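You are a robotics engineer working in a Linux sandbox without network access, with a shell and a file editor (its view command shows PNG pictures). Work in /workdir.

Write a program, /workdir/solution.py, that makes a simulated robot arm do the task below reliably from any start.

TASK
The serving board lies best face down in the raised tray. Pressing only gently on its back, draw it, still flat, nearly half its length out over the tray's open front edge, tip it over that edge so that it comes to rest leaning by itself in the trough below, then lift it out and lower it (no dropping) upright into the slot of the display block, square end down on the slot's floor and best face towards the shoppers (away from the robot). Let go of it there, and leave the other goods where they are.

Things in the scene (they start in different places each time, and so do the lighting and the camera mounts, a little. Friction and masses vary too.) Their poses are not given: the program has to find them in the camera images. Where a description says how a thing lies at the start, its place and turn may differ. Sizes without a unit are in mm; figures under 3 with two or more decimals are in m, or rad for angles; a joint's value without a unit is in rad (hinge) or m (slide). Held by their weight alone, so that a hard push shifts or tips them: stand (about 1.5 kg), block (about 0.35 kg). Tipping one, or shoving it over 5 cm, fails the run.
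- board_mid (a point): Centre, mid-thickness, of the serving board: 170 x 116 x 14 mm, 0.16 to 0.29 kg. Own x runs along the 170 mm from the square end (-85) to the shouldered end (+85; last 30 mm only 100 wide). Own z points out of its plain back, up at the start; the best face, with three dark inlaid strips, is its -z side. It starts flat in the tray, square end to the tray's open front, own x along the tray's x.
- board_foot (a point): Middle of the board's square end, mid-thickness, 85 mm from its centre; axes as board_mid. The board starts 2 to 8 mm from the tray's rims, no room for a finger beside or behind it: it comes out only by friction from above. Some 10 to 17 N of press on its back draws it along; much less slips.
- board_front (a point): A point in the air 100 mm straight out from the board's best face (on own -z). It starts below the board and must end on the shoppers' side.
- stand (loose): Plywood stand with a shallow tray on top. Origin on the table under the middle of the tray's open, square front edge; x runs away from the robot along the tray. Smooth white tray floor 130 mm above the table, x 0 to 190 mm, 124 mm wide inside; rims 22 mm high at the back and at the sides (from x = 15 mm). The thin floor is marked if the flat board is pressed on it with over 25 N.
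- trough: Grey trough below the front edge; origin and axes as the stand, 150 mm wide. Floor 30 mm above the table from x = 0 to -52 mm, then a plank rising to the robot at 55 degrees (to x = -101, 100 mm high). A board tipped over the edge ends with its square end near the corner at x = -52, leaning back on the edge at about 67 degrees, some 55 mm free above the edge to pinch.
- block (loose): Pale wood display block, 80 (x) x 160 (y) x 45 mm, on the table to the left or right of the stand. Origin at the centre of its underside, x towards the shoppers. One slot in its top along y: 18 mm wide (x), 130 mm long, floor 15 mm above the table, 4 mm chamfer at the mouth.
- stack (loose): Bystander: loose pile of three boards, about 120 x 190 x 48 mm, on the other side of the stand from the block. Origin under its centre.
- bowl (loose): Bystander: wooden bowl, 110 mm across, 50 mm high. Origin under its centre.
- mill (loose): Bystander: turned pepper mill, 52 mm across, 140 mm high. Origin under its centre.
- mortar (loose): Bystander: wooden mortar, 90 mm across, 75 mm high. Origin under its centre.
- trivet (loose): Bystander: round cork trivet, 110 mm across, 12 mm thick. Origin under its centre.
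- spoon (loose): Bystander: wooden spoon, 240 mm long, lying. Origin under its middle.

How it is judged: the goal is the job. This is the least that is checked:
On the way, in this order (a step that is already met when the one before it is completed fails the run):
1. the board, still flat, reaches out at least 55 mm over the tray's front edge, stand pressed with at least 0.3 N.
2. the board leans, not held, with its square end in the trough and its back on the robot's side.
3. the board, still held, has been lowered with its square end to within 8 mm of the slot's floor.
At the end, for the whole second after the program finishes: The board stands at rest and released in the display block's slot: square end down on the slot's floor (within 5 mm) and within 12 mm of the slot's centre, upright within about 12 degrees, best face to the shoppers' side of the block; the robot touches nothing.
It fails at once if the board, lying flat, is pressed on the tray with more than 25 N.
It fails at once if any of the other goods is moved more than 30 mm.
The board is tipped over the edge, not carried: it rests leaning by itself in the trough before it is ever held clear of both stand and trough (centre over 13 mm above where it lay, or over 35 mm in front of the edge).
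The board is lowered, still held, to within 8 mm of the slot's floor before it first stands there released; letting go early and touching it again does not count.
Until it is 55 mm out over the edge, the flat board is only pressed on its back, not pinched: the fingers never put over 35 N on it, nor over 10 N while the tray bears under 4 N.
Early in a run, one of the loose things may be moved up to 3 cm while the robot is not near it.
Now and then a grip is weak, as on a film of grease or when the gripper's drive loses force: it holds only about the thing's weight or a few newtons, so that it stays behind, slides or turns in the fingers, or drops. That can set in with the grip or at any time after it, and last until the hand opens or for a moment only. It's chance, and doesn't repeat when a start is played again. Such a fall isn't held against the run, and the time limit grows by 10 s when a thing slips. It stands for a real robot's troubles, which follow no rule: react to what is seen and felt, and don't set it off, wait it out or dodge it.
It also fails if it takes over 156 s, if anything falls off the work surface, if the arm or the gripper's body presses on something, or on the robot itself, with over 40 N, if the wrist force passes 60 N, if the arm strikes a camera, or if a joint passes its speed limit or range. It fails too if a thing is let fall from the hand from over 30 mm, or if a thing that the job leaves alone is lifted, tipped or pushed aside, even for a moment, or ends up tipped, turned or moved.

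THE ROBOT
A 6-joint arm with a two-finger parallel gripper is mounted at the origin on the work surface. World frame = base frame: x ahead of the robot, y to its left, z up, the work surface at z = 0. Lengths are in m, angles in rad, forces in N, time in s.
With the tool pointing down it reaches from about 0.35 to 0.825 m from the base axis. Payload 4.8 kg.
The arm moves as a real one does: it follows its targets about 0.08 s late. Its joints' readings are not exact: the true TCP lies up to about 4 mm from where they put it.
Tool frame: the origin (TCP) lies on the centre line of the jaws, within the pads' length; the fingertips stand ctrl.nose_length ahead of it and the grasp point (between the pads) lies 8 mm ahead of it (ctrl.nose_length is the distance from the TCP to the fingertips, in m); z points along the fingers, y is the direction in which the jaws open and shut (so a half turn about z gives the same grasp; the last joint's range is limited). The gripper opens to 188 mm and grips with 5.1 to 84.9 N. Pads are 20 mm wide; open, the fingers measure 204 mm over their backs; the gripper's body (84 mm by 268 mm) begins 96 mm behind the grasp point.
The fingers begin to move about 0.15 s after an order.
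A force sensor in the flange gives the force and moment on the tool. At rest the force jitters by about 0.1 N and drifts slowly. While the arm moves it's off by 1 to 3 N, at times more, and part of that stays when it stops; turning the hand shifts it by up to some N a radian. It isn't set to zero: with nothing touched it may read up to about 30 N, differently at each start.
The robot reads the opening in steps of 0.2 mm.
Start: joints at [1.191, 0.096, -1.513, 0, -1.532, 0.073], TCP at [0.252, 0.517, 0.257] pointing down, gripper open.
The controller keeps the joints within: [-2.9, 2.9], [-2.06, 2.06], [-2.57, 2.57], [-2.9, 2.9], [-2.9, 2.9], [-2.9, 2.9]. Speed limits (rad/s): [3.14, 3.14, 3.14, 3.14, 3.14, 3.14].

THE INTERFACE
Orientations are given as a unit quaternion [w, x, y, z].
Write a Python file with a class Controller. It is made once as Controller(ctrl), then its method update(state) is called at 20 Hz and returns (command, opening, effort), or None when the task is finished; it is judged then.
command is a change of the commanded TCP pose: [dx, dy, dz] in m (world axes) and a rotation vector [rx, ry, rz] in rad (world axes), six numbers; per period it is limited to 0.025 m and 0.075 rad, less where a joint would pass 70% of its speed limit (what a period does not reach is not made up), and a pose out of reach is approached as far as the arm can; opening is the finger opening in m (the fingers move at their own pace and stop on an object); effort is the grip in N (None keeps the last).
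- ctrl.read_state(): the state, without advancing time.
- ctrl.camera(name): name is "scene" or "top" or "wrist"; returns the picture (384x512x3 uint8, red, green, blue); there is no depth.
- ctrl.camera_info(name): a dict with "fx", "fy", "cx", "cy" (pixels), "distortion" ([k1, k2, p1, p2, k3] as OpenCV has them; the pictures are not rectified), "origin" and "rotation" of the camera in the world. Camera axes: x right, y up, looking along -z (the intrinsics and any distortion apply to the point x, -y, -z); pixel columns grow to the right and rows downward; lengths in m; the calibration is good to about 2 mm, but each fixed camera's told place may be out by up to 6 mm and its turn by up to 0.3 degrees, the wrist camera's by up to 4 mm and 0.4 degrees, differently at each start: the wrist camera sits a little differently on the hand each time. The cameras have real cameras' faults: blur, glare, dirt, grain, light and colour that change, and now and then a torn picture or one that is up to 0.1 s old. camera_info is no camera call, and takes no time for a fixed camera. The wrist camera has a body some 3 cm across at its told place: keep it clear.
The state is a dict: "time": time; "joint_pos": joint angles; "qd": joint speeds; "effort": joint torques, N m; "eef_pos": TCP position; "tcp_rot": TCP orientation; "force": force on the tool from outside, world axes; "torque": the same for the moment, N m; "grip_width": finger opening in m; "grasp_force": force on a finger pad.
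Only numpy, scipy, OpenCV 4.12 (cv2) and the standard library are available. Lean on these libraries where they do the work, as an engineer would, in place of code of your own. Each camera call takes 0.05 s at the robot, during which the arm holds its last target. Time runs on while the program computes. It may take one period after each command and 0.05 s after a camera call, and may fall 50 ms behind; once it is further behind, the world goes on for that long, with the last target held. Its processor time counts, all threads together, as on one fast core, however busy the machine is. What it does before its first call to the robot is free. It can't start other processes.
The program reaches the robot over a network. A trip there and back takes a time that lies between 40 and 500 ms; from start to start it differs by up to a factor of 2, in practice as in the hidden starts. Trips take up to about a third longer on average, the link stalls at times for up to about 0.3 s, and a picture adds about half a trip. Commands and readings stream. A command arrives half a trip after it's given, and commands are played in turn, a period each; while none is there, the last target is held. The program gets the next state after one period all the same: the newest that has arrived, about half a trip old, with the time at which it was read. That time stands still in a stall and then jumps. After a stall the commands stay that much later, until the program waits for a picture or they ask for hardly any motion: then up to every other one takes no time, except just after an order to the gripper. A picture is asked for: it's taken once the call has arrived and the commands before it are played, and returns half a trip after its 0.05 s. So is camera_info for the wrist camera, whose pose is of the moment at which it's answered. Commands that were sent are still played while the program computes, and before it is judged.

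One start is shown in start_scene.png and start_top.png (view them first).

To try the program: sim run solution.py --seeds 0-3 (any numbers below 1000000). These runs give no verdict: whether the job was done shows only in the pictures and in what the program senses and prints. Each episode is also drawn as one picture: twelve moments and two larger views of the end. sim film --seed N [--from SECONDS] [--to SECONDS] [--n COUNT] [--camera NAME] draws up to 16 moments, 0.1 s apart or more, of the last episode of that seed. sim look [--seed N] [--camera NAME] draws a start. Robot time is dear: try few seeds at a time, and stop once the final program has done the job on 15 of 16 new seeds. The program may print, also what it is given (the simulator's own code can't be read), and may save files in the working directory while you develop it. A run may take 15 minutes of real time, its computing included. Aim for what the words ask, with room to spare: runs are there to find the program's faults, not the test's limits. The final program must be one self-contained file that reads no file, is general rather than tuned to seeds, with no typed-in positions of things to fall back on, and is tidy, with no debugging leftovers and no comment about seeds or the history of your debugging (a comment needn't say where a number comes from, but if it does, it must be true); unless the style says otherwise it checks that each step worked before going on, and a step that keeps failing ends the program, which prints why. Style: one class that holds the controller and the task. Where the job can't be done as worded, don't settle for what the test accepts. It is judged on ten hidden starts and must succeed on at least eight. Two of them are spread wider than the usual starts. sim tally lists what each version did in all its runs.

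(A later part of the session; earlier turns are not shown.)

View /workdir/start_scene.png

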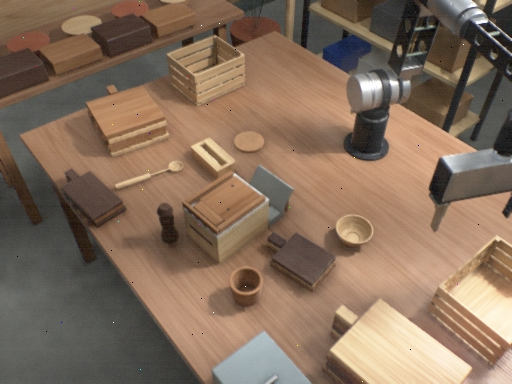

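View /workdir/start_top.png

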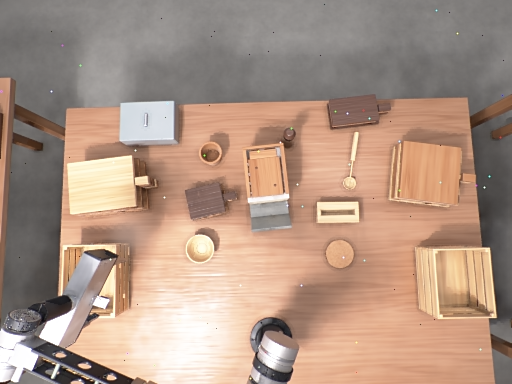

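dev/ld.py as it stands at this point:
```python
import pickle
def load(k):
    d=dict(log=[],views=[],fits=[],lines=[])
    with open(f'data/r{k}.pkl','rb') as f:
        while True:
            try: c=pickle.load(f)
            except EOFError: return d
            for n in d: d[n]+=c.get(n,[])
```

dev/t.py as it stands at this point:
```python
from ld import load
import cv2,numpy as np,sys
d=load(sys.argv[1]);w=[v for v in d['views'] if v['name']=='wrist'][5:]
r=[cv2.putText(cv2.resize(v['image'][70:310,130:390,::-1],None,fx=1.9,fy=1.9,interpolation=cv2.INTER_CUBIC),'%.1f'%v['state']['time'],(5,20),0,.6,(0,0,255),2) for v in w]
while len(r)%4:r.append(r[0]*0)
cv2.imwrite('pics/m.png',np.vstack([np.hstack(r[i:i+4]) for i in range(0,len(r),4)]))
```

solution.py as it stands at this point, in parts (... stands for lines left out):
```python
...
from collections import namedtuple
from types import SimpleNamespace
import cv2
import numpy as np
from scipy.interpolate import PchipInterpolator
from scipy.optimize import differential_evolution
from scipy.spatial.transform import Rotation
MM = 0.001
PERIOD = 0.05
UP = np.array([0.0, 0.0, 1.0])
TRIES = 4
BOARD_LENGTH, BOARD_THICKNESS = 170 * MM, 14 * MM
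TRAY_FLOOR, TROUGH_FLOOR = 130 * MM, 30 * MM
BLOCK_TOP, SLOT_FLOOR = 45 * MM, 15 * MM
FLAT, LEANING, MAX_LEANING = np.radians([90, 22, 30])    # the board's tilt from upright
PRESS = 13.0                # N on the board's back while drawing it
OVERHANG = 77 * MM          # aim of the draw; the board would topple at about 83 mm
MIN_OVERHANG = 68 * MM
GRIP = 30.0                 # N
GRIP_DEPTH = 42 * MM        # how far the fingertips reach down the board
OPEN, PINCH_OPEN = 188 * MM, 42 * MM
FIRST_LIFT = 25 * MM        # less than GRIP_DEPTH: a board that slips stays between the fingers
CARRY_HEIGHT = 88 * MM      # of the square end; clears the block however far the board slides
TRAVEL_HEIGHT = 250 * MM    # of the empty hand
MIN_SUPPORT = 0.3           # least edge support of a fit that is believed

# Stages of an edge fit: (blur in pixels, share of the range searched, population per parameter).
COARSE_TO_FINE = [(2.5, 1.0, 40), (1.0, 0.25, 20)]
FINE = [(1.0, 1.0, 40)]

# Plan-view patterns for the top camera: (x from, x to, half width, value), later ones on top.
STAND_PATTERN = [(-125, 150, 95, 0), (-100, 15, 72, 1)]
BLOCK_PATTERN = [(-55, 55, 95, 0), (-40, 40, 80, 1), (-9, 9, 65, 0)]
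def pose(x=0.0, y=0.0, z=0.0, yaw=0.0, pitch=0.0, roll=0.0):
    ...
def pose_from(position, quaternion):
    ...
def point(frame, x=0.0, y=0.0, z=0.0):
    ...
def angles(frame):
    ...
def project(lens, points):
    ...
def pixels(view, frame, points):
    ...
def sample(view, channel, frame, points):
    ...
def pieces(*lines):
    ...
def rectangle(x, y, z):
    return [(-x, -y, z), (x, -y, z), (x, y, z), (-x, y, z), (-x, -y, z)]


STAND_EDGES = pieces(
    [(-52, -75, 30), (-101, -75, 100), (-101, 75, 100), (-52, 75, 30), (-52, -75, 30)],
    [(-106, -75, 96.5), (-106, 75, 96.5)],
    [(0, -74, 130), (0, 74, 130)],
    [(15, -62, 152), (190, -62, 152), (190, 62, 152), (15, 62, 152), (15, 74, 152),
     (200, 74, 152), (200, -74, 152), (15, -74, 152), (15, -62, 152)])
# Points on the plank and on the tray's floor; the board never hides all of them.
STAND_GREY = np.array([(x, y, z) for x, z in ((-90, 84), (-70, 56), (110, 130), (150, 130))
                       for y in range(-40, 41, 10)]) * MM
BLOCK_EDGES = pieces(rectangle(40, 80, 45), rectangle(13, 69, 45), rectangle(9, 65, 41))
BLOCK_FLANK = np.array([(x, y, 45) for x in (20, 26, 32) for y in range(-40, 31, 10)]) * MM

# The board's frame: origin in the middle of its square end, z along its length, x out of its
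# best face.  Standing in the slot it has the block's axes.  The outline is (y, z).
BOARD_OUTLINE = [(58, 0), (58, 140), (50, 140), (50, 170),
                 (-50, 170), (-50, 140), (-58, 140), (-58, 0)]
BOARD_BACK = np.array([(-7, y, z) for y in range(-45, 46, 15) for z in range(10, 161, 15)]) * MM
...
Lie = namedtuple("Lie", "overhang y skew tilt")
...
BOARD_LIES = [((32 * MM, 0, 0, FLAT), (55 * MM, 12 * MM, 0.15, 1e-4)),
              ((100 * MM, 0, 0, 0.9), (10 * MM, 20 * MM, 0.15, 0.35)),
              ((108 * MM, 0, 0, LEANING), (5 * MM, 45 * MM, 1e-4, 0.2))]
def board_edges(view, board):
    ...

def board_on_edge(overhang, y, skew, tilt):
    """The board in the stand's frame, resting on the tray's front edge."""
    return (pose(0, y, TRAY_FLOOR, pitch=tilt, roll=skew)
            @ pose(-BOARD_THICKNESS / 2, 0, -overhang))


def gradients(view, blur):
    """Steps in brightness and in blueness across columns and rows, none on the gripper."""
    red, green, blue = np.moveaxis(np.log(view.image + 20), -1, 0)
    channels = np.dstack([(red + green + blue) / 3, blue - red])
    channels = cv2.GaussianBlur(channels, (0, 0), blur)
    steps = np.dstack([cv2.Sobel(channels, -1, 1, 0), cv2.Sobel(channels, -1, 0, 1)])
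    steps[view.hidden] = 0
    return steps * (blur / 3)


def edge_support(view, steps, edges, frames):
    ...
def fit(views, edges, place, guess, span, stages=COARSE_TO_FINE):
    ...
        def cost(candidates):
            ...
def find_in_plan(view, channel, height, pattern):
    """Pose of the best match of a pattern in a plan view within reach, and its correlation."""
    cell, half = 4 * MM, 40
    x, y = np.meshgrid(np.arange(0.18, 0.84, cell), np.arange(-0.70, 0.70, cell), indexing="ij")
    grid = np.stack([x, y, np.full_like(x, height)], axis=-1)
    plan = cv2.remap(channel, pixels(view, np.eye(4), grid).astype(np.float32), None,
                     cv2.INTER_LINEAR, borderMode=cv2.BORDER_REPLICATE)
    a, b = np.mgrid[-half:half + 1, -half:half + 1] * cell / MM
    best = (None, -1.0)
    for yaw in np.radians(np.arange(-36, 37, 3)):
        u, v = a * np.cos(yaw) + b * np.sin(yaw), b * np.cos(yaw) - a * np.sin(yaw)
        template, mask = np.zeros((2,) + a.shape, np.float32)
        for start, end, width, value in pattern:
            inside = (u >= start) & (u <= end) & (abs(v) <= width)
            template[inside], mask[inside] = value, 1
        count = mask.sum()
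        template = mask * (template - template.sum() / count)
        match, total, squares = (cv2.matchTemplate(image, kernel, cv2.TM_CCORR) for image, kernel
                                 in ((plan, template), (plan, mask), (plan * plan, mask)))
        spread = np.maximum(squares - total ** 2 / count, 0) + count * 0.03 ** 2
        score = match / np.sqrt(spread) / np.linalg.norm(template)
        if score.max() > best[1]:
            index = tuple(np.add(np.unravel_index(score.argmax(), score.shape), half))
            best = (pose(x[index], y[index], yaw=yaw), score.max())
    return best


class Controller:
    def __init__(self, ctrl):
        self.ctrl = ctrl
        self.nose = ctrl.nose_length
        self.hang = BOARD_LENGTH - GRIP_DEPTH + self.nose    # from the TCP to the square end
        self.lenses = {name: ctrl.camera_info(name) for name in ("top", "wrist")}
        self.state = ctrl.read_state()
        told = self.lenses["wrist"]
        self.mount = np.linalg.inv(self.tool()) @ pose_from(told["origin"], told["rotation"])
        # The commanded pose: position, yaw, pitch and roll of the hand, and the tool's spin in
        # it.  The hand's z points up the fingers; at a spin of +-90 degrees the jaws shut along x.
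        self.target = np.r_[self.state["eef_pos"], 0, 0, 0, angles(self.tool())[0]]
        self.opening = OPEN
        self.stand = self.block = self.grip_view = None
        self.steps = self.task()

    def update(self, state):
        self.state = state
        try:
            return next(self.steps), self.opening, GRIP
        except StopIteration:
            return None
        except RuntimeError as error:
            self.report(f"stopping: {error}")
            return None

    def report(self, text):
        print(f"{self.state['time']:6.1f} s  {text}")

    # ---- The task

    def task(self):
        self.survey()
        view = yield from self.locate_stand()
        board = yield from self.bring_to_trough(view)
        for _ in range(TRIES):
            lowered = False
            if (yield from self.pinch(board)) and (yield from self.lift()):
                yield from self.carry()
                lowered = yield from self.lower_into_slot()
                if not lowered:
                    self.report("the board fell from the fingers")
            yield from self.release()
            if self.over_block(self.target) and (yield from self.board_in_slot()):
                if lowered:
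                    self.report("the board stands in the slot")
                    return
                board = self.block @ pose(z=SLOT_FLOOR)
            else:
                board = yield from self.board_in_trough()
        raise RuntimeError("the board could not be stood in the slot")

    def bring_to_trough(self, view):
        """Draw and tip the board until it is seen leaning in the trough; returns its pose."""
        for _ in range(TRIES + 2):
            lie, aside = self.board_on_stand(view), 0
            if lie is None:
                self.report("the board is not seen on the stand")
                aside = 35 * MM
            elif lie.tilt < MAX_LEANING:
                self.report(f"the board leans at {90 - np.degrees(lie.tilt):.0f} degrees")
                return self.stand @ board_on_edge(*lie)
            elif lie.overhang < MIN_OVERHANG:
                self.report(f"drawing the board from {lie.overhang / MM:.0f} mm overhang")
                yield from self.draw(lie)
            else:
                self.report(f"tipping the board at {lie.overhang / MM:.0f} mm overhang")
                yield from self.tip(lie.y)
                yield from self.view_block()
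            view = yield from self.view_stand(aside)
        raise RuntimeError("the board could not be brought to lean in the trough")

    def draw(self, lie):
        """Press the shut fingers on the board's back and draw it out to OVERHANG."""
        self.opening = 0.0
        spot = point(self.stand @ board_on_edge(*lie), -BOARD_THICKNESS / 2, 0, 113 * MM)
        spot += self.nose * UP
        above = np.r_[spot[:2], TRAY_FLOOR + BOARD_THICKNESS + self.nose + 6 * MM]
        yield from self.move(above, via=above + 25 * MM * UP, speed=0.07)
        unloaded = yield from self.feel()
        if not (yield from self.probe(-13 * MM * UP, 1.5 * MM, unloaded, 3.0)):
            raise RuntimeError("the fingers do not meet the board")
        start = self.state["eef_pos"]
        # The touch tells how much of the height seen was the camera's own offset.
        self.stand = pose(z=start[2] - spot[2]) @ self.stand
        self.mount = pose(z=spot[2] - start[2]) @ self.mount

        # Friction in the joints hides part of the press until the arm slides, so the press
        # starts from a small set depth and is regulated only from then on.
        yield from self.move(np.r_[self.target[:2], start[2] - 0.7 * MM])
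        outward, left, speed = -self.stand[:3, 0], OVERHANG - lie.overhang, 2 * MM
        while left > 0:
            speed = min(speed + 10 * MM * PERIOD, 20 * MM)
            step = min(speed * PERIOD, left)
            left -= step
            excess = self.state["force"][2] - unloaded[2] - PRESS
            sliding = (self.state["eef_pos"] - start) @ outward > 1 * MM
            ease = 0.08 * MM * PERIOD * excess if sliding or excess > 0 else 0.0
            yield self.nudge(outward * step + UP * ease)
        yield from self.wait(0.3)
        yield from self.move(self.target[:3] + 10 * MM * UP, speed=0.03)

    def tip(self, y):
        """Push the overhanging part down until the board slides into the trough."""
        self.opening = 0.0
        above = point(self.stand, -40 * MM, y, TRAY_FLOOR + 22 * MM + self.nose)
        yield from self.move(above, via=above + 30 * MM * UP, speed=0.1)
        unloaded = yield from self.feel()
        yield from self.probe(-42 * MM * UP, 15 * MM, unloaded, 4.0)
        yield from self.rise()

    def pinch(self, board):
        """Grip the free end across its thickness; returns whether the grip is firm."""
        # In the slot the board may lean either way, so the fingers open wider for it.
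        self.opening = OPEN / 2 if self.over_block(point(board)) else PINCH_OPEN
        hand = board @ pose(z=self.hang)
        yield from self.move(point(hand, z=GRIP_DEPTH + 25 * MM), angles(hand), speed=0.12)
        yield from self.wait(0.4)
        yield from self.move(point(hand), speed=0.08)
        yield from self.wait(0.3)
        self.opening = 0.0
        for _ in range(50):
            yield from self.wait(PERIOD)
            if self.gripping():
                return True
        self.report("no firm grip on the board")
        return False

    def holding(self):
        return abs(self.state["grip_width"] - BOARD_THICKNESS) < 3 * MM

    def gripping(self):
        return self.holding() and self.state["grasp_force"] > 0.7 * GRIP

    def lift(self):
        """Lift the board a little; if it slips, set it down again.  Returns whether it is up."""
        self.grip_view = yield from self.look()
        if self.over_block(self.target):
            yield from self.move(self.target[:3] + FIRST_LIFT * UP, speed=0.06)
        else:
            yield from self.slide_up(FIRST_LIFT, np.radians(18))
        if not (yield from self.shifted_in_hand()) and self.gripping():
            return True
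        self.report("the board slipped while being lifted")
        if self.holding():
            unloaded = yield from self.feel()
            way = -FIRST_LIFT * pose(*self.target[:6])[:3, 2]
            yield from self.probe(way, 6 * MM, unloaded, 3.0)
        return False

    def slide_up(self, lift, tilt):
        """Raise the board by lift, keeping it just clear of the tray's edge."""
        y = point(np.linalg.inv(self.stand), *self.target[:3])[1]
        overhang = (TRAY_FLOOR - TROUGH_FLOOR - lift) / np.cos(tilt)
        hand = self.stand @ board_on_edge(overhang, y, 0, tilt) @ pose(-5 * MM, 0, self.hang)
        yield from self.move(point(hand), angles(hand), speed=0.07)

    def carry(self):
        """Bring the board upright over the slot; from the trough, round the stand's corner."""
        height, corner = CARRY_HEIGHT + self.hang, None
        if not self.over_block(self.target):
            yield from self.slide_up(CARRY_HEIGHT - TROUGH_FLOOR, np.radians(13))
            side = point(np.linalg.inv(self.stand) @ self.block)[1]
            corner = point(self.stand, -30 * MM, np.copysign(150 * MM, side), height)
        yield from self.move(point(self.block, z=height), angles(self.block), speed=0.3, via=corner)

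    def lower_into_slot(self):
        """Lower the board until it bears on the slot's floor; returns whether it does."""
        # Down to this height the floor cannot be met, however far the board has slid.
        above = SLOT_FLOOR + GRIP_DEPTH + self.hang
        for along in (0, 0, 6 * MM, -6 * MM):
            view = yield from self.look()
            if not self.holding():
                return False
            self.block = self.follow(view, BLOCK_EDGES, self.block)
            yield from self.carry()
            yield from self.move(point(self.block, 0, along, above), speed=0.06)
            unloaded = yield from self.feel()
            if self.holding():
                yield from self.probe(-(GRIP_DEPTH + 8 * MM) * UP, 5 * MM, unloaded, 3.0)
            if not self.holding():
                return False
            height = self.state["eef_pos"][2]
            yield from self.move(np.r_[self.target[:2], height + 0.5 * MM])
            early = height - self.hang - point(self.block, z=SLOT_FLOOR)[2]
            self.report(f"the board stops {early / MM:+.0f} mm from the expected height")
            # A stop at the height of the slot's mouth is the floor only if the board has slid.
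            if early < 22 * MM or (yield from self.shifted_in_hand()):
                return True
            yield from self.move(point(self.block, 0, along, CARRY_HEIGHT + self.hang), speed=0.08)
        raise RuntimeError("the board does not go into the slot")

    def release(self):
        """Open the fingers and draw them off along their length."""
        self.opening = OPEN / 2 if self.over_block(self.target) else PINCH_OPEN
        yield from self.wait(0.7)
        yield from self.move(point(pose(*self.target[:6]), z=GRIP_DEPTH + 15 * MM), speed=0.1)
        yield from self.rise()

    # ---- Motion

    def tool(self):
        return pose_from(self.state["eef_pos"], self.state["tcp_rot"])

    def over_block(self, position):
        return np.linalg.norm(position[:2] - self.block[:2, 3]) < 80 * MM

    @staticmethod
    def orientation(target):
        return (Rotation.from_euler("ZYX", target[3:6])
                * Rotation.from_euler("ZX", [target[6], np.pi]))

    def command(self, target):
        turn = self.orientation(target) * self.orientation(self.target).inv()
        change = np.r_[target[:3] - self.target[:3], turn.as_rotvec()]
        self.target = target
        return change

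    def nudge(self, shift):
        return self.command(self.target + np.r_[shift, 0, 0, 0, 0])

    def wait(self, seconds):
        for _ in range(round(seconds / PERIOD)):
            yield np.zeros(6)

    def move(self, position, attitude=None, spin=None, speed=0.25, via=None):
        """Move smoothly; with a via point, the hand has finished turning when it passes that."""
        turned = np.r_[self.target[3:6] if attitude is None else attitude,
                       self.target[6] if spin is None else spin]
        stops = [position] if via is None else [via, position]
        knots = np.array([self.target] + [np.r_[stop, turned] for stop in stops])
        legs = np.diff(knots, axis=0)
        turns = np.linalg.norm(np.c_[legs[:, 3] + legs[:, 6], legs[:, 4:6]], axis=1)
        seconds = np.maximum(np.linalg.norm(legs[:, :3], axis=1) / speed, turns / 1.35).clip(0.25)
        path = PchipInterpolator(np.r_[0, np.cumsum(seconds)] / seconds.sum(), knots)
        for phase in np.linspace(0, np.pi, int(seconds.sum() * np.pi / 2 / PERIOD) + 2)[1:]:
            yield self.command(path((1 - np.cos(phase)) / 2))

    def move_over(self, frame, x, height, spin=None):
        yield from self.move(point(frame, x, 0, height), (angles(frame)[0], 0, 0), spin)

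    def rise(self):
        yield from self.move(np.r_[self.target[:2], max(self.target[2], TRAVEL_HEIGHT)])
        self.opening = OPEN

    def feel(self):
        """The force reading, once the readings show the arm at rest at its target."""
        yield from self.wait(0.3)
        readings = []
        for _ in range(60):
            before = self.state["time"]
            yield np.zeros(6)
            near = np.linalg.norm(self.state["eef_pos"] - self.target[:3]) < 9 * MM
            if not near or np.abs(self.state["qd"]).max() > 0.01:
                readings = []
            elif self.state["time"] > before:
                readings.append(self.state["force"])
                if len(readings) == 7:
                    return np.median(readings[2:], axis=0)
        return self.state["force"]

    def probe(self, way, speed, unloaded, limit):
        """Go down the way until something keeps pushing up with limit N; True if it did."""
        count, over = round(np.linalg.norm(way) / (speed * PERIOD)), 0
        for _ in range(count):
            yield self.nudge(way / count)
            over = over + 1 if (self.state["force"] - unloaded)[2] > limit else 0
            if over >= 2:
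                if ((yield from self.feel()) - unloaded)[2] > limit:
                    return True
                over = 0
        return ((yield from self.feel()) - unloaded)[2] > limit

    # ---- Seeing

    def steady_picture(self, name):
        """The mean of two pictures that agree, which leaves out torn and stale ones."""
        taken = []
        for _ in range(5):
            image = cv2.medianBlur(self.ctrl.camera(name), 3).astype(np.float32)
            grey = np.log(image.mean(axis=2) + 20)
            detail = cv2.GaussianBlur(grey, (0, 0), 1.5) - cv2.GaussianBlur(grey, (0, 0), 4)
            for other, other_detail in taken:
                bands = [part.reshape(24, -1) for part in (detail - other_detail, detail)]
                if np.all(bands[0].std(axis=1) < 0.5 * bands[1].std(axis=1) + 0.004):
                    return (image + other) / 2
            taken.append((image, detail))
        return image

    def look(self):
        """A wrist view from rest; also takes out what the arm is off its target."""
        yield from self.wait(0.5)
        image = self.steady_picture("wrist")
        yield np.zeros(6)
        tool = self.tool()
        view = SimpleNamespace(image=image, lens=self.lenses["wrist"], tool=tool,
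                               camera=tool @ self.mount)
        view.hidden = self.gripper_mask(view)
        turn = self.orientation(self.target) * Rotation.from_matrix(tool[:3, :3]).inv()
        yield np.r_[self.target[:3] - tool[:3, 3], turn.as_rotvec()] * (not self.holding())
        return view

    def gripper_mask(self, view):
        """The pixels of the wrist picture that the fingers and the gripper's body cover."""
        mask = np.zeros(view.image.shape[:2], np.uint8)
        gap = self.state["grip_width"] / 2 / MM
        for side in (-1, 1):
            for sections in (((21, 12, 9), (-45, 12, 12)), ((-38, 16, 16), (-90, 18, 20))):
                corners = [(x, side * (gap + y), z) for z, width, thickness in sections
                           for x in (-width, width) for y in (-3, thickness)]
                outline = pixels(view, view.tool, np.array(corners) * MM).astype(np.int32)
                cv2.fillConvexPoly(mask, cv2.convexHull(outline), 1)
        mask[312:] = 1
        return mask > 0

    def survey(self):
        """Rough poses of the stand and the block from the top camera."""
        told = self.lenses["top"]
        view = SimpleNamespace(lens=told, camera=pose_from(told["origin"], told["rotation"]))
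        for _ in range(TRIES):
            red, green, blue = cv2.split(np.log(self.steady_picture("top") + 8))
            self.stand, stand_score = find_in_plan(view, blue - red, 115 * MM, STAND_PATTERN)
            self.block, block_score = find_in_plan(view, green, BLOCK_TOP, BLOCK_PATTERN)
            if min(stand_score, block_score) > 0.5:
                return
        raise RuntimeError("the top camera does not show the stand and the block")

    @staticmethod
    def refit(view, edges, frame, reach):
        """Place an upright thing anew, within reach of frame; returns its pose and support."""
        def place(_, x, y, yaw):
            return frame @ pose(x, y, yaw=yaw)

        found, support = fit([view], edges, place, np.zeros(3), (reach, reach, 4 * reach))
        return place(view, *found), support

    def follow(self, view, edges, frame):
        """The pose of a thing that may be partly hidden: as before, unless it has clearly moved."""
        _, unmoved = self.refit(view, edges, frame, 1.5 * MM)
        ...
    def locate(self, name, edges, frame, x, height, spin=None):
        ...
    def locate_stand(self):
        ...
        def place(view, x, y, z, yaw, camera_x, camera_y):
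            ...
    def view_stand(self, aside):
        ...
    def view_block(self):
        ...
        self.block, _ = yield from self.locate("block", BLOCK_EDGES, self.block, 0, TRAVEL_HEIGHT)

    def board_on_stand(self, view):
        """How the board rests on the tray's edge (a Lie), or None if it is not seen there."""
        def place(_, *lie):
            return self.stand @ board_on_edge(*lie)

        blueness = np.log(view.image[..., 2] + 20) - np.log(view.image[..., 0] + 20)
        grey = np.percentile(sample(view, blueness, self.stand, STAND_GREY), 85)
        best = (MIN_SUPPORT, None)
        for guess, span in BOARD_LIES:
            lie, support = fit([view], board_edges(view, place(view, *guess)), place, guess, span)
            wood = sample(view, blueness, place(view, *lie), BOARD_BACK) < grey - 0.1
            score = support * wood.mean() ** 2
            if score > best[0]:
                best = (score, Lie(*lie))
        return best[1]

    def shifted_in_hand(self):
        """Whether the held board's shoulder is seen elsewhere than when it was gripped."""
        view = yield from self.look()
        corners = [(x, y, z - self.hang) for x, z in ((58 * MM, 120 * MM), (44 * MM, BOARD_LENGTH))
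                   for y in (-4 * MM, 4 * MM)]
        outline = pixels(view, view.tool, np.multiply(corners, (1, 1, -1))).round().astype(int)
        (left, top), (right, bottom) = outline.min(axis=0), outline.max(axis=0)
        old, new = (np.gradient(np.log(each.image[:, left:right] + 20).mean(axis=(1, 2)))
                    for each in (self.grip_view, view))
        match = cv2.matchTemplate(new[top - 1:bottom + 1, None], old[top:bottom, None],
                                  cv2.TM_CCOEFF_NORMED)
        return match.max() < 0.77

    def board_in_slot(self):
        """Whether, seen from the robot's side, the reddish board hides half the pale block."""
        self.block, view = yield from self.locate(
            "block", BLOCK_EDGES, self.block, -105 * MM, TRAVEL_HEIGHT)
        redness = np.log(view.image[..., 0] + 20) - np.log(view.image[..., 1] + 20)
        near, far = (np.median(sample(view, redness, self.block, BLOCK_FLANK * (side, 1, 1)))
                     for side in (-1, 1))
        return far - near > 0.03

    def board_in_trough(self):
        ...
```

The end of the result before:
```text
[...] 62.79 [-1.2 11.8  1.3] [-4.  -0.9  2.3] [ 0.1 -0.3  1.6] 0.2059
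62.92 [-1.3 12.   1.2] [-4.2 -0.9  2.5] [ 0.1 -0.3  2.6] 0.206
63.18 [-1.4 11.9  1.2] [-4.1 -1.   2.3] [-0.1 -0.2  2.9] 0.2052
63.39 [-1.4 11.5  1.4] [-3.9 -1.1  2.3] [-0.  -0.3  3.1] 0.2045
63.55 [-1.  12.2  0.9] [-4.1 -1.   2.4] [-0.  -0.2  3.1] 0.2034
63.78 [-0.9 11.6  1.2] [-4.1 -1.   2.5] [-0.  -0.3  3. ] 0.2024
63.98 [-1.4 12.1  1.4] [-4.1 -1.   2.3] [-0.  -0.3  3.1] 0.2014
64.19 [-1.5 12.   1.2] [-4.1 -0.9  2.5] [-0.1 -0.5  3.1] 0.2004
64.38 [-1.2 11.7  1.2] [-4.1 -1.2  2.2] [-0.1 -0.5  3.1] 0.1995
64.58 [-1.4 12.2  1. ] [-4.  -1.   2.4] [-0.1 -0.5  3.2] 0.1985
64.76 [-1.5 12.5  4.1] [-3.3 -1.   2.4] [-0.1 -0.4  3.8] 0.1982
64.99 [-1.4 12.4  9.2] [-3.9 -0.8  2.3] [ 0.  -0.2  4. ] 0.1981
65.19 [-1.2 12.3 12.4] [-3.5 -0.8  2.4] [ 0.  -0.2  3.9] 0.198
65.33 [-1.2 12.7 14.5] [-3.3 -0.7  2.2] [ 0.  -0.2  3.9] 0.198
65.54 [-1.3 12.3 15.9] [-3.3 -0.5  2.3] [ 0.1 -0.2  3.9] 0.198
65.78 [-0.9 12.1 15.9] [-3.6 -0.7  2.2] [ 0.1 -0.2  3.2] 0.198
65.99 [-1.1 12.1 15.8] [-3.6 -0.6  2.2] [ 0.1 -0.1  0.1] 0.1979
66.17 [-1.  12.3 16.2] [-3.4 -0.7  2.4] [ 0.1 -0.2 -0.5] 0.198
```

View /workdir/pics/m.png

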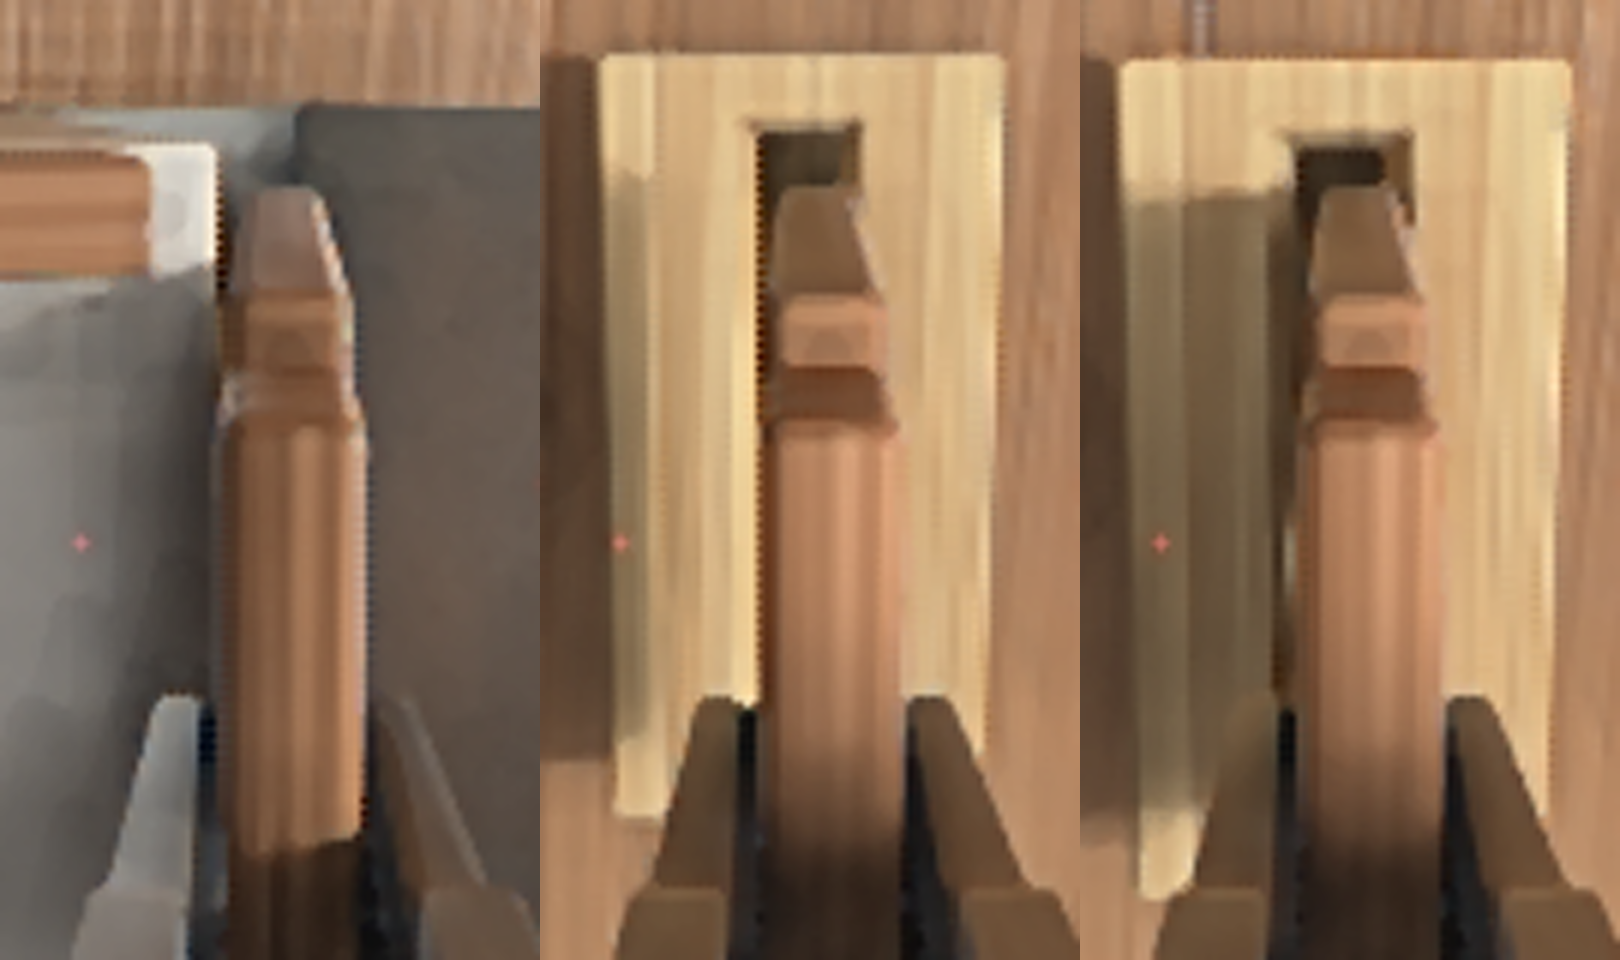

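```bash
cd /workdir; cat > dev/off10.py <<'E'
import sys;sys.path.insert(0,'dev')
exec(open('solution.py').read())
from ld import load
np.set_printoptions(precision=1,suppress=True,linewidth=170)
def V(v): return SimpleNamespace(image=v['image'].astype(np.float32),**v['view'])
for k in (7,9,10,11,12,13,15,16):
    d=load(k);W=[v for v in d['views'] if v['name']=='wrist'];w=W[5]
    S=w['stand'];foot=point(np.linalg.inv(S),*point(w['view']['tool'],z=.147))
    c=Controller.__new__(Controller);c.stand=S
    print(k,'believed foot',foot*1e3,'stand z',round(S[2,3]*1e3,1),'lie',np.array(c.board_on_stand(V(W[4])))*[1e3,1e3,57,57],[l for t,l in d['lines'] if 'expected' in l][:1])
E
python3 dev/off10.py
```

```text
7 believed foot [-46.8  -1.4  33. ] stand z 1.9 lie [108.3  -1.1  -0.   22. ] []
9 believed foot [-48.   -2.7  30.8] stand z 1.9 lie [108.3  -2.5   0.   21.7] ['the board bears -1 mm above where the floor was expected']
10 believed foot [-48.3  -3.9  30.9] stand z 1.7 lie [110.6  -1.6  -0.   22.4] ['the board bears -1 mm above where the floor was expected']
11 believed foot [-46.6  -1.1  34.2] stand z 1.9 lie [106.9  -2.3  -0.   22.1] ['the board bears 2 mm above where the floor was expected']
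12 believed foot [-46.7  -1.3  34.4] stand z 1.8 lie [106.5  -1.6   0.   22.1] []
13 believed foot [-46.1  -1.   34.1] stand z 1.8 lie [106.7  -1.1  -0.   21.8] ['the board stops +25 mm from the expected height']
15 believed foot [-45.    8.4  38.4] stand z 1.8 lie [103.1   8.2  -0.   22.6] []
16 believed foot [-43.7  -2.8  35.4] stand z 1.9 lie [104.4  -2.5  -0.   20.7] ['the board stops +34 mm from the expected height']
```

```bash
cd /workdir; cat > dev/off11.py <<'E'
import sys;sys.path.insert(0,'dev')
exec(open('solution.py').read())
from ld import load
np.set_printoptions(precision=1,suppress=True,linewidth=190,floatmode='fixed')
def V(v): return SimpleNamespace(image=v['image'].astype(np.float32),**v['view'])
OUT=pieces(rectangle(40,80,45))
def bf(v,B):
    pl=lambda _,x,y,z,a:B@pose(x,y,z,a)
    f,s=fit([v],OUT,pl,np.zeros(4),(.005,.005,.008,.03),FINE);return f*[1e3,1e3,1e3,57]
for k,lift,blk in ((6,(5,6),(3,7,8)),(7,(5,6),(3,7,8)),(9,(5,6),(3,)),(10,(5,6),(3,)),(11,(5,6),(3,)),(12,(8,9),(3,)),(13,(5,6),(3,7,11)),(15,(8,9),(3,10)),(16,(5,6),(3,7,8))):
    W=[v for v in load(k)['views'] if v['name']=='wrist'];B=W[5]['block'].copy();B[2,3]=.0019
    print(k,'block outer (x y z yaw)',*[bf(V(W[i]),B) for i in blk])
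    o=[]
    for i in lift:
        v=V(W[i]);hand=v.tool@np.linalg.inv(pose(yaw=W[i]['target'][6],roll=np.pi))
        pl=lambda _,xf,xt,a,y,z:hand@pose(xf,y,z-.147,yaw=a,pitch=(xt-xf)/.17)
        f,t=fit([v],board_edges(v,pl(v,0,0,0,0,0)),pl,(0,0,0,0,-.02*(k==6)),(.004,.003,.03,.005,.005),FINE);o.append(f*[1e3,1e3,57,1e3,1e3])
    print('     in hand (xfoot xtop yaw y z)',*o,'spin',np.sign(W[i]['target'][6]))
E
python3 dev/off11.py
```

```text
6 block outer (x y z yaw) [ 0.5 -1.3 -0.2 -0.0] [ 0.8 -0.5 -1.5 -0.1] [ 0.3 -1.6 -4.6  0.1]
     in hand (xfoot xtop yaw y z) [  1.6   0.6  -0.1   3.8 -25.0] [  1.5   0.6  -0.7   3.7 -25.0] spin -1.0
7 block outer (x y z yaw) [ 0.5  0.9 -1.1 -0.0] [ 0.5  0.5 -7.5 -0.1] [ 0.3  1.5 -7.8  0.1]
     in hand (xfoot xtop yaw y z) [-2.7 -1.0 -0.9 -0.5 -4.9] [-3.3 -1.4 -1.6 -0.5 -4.0] spin 1.0
9 block outer (x y z yaw) [ 0.6  1.1  1.0 -0.2]
     in hand (xfoot xtop yaw y z) [-1.5 -0.2  0.0 -3.6 -1.6] [-1.4 -0.2 -0.0 -3.7 -1.7] spin 1.0
10 block outer (x y z yaw) [1.1 0.0 0.4 0.2]
     in hand (xfoot xtop yaw y z) [-1.7 -0.5 -0.3  0.1  0.2] [-1.8 -0.1 -0.5 -0.7 -4.0] spin 1.0
11 block outer (x y z yaw) [ 0.5 -0.8  1.6 -0.2]
     in hand (xfoot xtop yaw y z) [ 0.2  1.5 -1.3  2.5 -4.1] [ 1.0  1.4 -1.4  2.5 -4.3] spin -1.0
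12 block outer (x y z yaw) [-0.4  0.1 -0.5 -0.0]
     in hand (xfoot xtop yaw y z) [ 1.9  0.5  0.4  0.6 -2.8] [-0.7  0.7  0.2  1.4 -5.0] spin -1.0
13 block outer (x y z yaw) [-0.2  0.3 -0.5 -0.1] [-0.7  0.7 -3.5  0.1] [-2.6  1.6 -3.7  0.0]
     in hand (xfoot xtop yaw y z) [ 2.1  1.0 -0.3  0.5 -4.8] [ 1.3  2.1 -1.6  1.0 -4.9] spin -1.0
15 block outer (x y z yaw) [-0.6 -1.8  7.9 -0.3] [-0.7 -3.0  7.8 -0.2]
     in hand (xfoot xtop yaw y z) [ 4.0  1.6 -0.7 -0.6  4.5] [ 1.8  1.3 -0.6  0.7 -2.5] spin -1.0
16 block outer (x y z yaw) [ 0.9 -0.0 -1.1 -0.1] [ 0.6  0.4 -2.7 -0.0] [ 0.2 -0.4 -5.0  0.4]
     in hand (xfoot xtop yaw y z) [ 1.0  1.5 -1.1 -0.2  2.2] [-0.1  1.2 -1.4  0.6  0.7] spin -1.0
```

```bash
cd /workdir; cat > dev/off12.py <<'E'
import sys;sys.path.insert(0,'dev')
exec(open('solution.py').read())
from ld import load
def V(v): return SimpleNamespace(image=v['image'].astype(np.float32),**v['view'])
o=[]
for k,i in ((7,6),(9,6),(10,6),(11,6),(12,9),(13,6),(16,6),(16,7)):
    W=[v for v in load(k)['views'] if v['name']=='wrist'];v=V(W[i])
    im=cv2.resize(W[i]['image'][115:275,235:285,::-1],None,fx=5,fy=5,interpolation=cv2.INTER_CUBIC)
    im=cv2.normalize(im,None,0,255,cv2.NORM_MINMAX)
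    for y in (-7,7):
      for P in ([(58,y,147),(58,y,7)],[(50,y,-23),(-10,y,-23)]):
        p=(pixels(v,v.tool,np.array(P)*MM)-[235,115]+.5)*5-.5
        cv2.line(im,tuple((p[0]*16).astype(int)),tuple((p[1]*16).astype(int)),(255,0,0),1,cv2.LINE_AA,4)
    o.append(cv2.putText(im,str(k),(5,20),0,.7,(0,0,255),2))
cv2.imwrite('pics/m.png',np.hstack(o))
E
python3 dev/off12.py
```

View /workdir/pics/m.png

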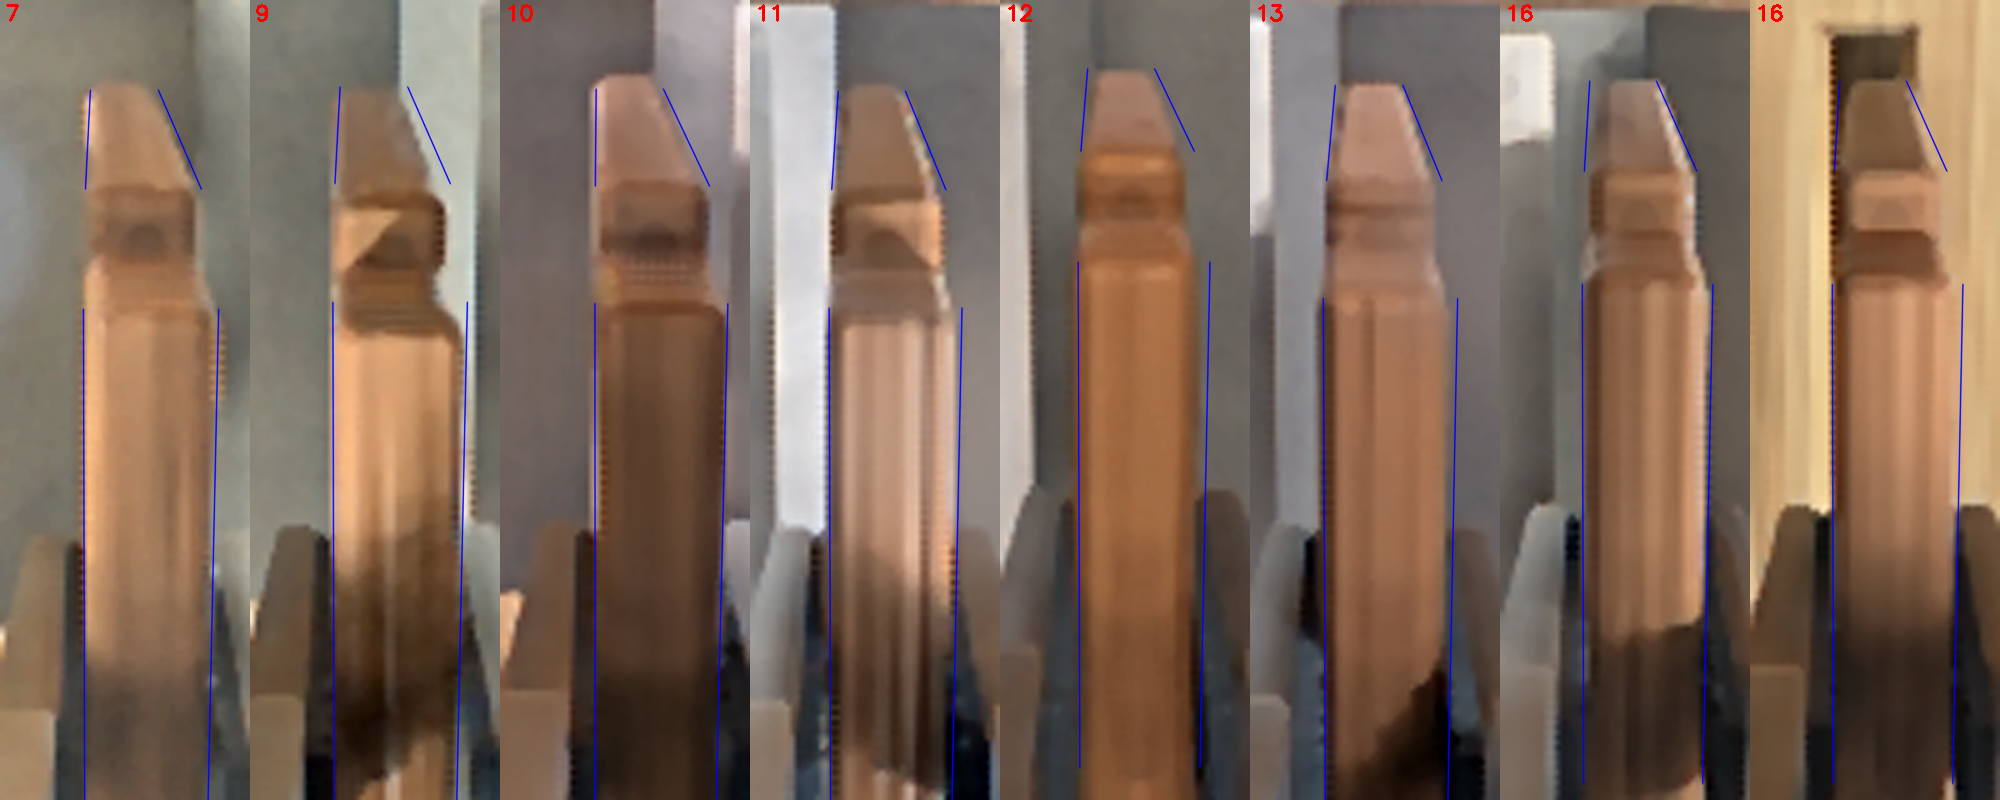

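```bash
cd /workdir; sim film --seed 203 --from 67 --to 67.1 --n 1 --camera scene; sim film --seed 203 --from 68.2 --to 69.7 --n 16 --camera wrist; python3 -c "
import cv2
print(cv2.imread('pics/part_7_203.png').shape)"
```

View /workdir/pics/part_7_203.png

View /workdir/pics/part_8_203.png

```text
picture: /workdir/pics/part_7_203.png
picture: /workdir/pics/part_8_203.png
(450, 1200, 3)
```

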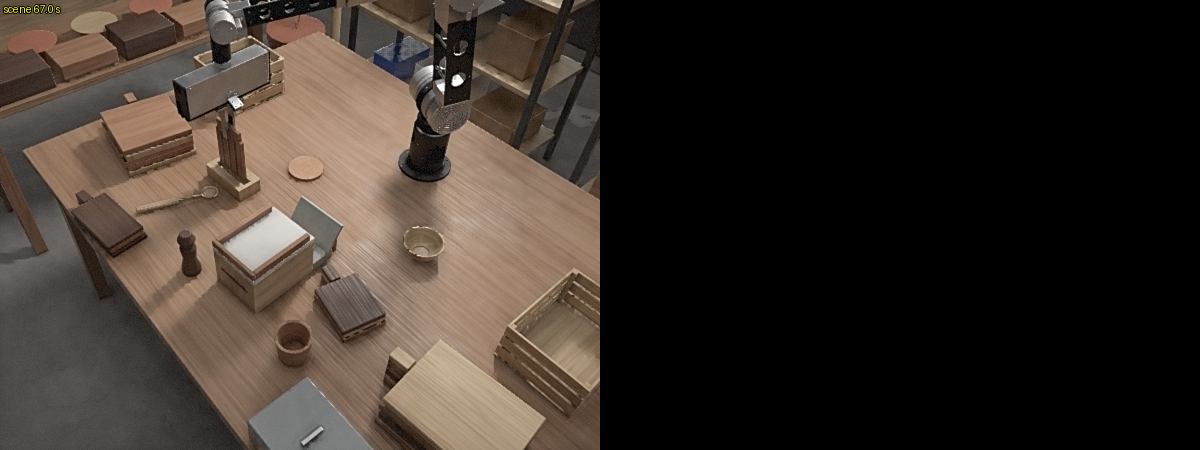

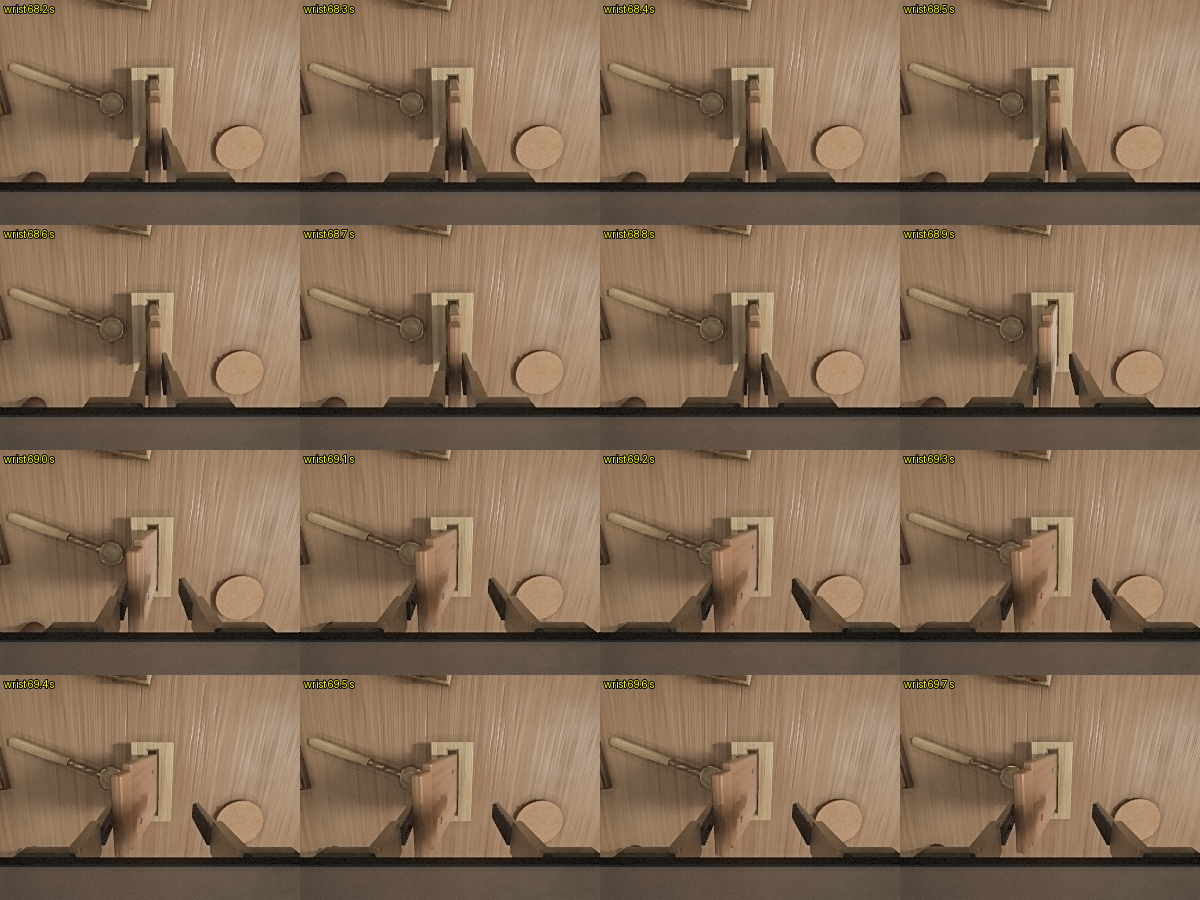

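```bash
cd /workdir; python3 - <<'E'
s=open('solution.py').read()
def sub(a,b,new):
    global s
    i=s.index(a);j=s.index(b,i) if b else len(s);s=s[:i]+new+s[j:]
def rep(a,b):
    global s
    assert a in s,a
    s=s.replace(a,b)
sub("    def lower_into_slot","    def release",'''    def lower_into_slot(self):
        """Lower the board until it bears on the slot's floor; False if it fell on the way."""
        view = yield from self.look()
        if not self.holding():
            return False
        self.block = self.follow(view, BLOCK_EDGES, self.block)
        # The slot leaves 2 mm either side.  The outline places it best: the board hides none
        # of the long sides, and they are not shaded unevenly like the mouth.
        self.block, _ = self.refit(view, BLOCK_OUTLINE, self.block, 4 * MM, FINE)
        yield from self.carry()
        slot = self.block @ pose(-self.foot_offset, 0, SLOT_FLOOR + self.hang)
        # Down to this height the floor cannot be met, however far the board has slid.
        height = GRIP_DEPTH
        for attempt, (across, along) in enumerate(SLOT_SEARCH):
            yield from self.move(point(slot, across, along, height), speed=0.06)
            unloaded = yield from self.feel()
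            if self.holding():
                yield from self.probe(-(height + 9 * MM) * UP, 5 * MM, unloaded, 3.0)
            if not self.holding():
                return False
            height = self.state["eef_pos"][2] - slot[2, 3]
            yield from self.move(np.r_[self.target[:2], slot[2, 3] + height + 0.5 * MM])
            self.report(f"the board stops {height / MM:+.0f} mm from the floor's expected height")
            # A stop near the height of the mouth is the floor only if the board has slid, and
            # that is believed only after trying to either side.
            if height < 22 * MM or (attempt >= 2 and (yield from self.shifted_in_hand())):
                return True
            height += 3 * MM
            yield from self.move(np.r_[self.target[:2], slot[2, 3] + height])
        raise RuntimeError("the board does not go into the slot")

''')
rep("MIN_SUPPORT = 0.3 ","SLOT_SEARCH = np.array([(0, 0), (3, 0), (-3, 0), (0, 7), (0, -7), (6, 0), (-6, 0)]) * MM\nMIN_SUPPORT = 0.3 ")
rep("BLOCK_EDGES = pieces(","BLOCK_OUTLINE = pieces(rectangle(40, 80, 45))\nBLOCK_EDGES = pieces(")
rep("for x in (20, 26, 32) for y","for x in (14, 20, 26) for y")
rep("def refit(view, edges, frame, reach):","def refit(view, edges, frame, reach, stages=COARSE_TO_FINE):")
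rep("(reach, reach, 4 * reach))","(reach, reach, 4 * reach), stages)")
rep("        self.steps = self","        self.foot_offset = 0.0\n        self.steps = self")
rep("        if self.over_block(self.target):\n            yield from self.move(self.target[:3] + FIRST_LIFT * UP, speed=0.06)\n        else:\n",
    "        if self.over_block(self.target):\n            yield from self.move(self.target[:3] + FIRST_LIFT * UP, speed=0.06)\n        else:\n            self.foot_offset = self.measure_foot(self.grip_view)\n")
rep("    def shifted_in_hand",'''    def measure_foot(self, view):
        """Where the held board's square end is seen along the hand's x, against the grey trough."""
        across, up = np.meshgrid(np.linspace(-12, 12, 97) * MM, np.linspace(15, 60, 10) * MM)
        side = np.stack([np.full_like(up, 58 * MM), across, self.hang - up], axis=-1)
        where = pixels(view, view.tool, side).astype(np.float32)
        profile = cv2.remap(blueness(view), where, None, cv2.INTER_LINEAR).mean(axis=0)
        profile = np.interp(across[0], across[0, [0, -1]], profile[[0, -1]]) - profile
        wood = across[0, profile > np.median(profile[32:65]) / 2]
        if len(wood) == 0 or abs(np.ptp(wood) - BOARD_THICKNESS) > 3 * MM:
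            return 0.0
        return np.sign(self.target[6]) * (wood[0] + wood[-1]) / 2

    def shifted_in_hand''')
rep("        blueness = np.log(view.image[..., 2] + 20) - np.log(view.image[..., 0] + 20)\n","        tint = blueness(view)\n")
rep("sample(view, blueness,","sample(view, tint,")
rep("def gradients(view, blur):",'''def blueness(view):
    """High on the grey trough and the white tray, low on wood, whatever the brightness."""
    return np.log(view.image[..., 2] + 20) - np.log(view.image[..., 0] + 20)


def gradients(view, blur):''')
rep("    red, green, blue = np.moveaxis(np.log(view.image + 20), -1, 0)\n    channels = np.dstack([(red + green + blue) / 3, blue - red])","    channels = np.dstack([np.log(view.image + 20).mean(axis=2), blueness(view)])")
rep('''        near, far = (np.median(sample(view, redness, self.block, BLOCK_FLANK * (side, 1, 1)))
                     for side in (-1, 1))
        return far - near > 0.03''','''        near, far = (sample(view, redness, self.block, BLOCK_FLANK * (side, 1, 1))
                     for side in (-1, 1))
        return np.percentile(far, 25) > np.median(near) + 0.025''')
open('solution.py','w').write(s)
E
cat > dev/off13.py <<'E'
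import sys;sys.path.insert(0,'dev')
exec(open('solution.py').read())
from ld import load
np.set_printoptions(precision=2,suppress=True)
def V(v): return SimpleNamespace(image=v['image'].astype(np.float32),**v['view'])
for k,idx,hov,fin in ((6,(5,6),(7,),()),(7,(5,6),(7,),()),(9,(5,6),(),(3,-1)),(10,(5,6),(),(3,-1)),(11,(5,6),(),(3,-1)),(12,(5,6,8,9),(),(10,13)),(13,(5,6),(11,),(8,-1)),(15,(5,8,9),(),(11,)),(16,(5,6),(7,),(-1,))):
    W=[v for v in load(k)['views'] if v['name']=='wrist'];c=Controller.__new__(Controller);c.hang=.147;c.target=W[5]['target']
    B=W[5]['block'].copy();B[2,3]=.0019;r=[]
    for i in fin:
        v=V(W[i]);b,_=c.refit(v,BLOCK_EDGES,B,.045);red=np.log(v.image[...,0]+20)-np.log(v.image[...,1]+20)
        n,f=(sample(v,red,b,BLOCK_FLANK*(s,1,1)) for s in (-1,1));r.append((i,round(float(np.percentile(f,25)-np.median(n)),3)))
    print(k,'foot',np.array([c.measure_foot(V(W[i])) for i in idx])*1e3,'hover',[point(np.linalg.inv(B)@c.refit(V(W[i]),BLOCK_OUTLINE,B,.004,FINE)[0])*1e3 for i in hov],'red',r)
E
python3 dev/off13.py
```

```text
6 foot [0. 0.] hover [array([ 0.82, -0.5 ,  0.  ])] red []
7 foot [-2.38 -1.38] hover [array([0.64, 0.75, 0.  ])] red []
9 foot [-0.63 -2.12] hover [] red [(3, 0.002), (-1, 0.115)]
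10 foot [ 0.37 -0.63] hover [] red [(3, -0.053), (-1, 0.139)]
11 foot [-0.87 -0.25] hover [] red [(3, -0.021), (-1, 0.119)]
12 foot [ 0.    2.62 -0.13  0.  ] hover [] red [(10, 0.064), (13, 0.071)]
13 foot [-0.37 -0.  ] hover [array([-2.35,  1.6 ,  0.  ])] red [(8, 0.161), (-1, 0.164)]
15 foot [2.   1.88 1.75] hover [] red [(11, -0.021)]
16 foot [ 0.   -1.25] hover [array([0.66, 0.28, 0.  ])] red [(-1, 0.02)]
```

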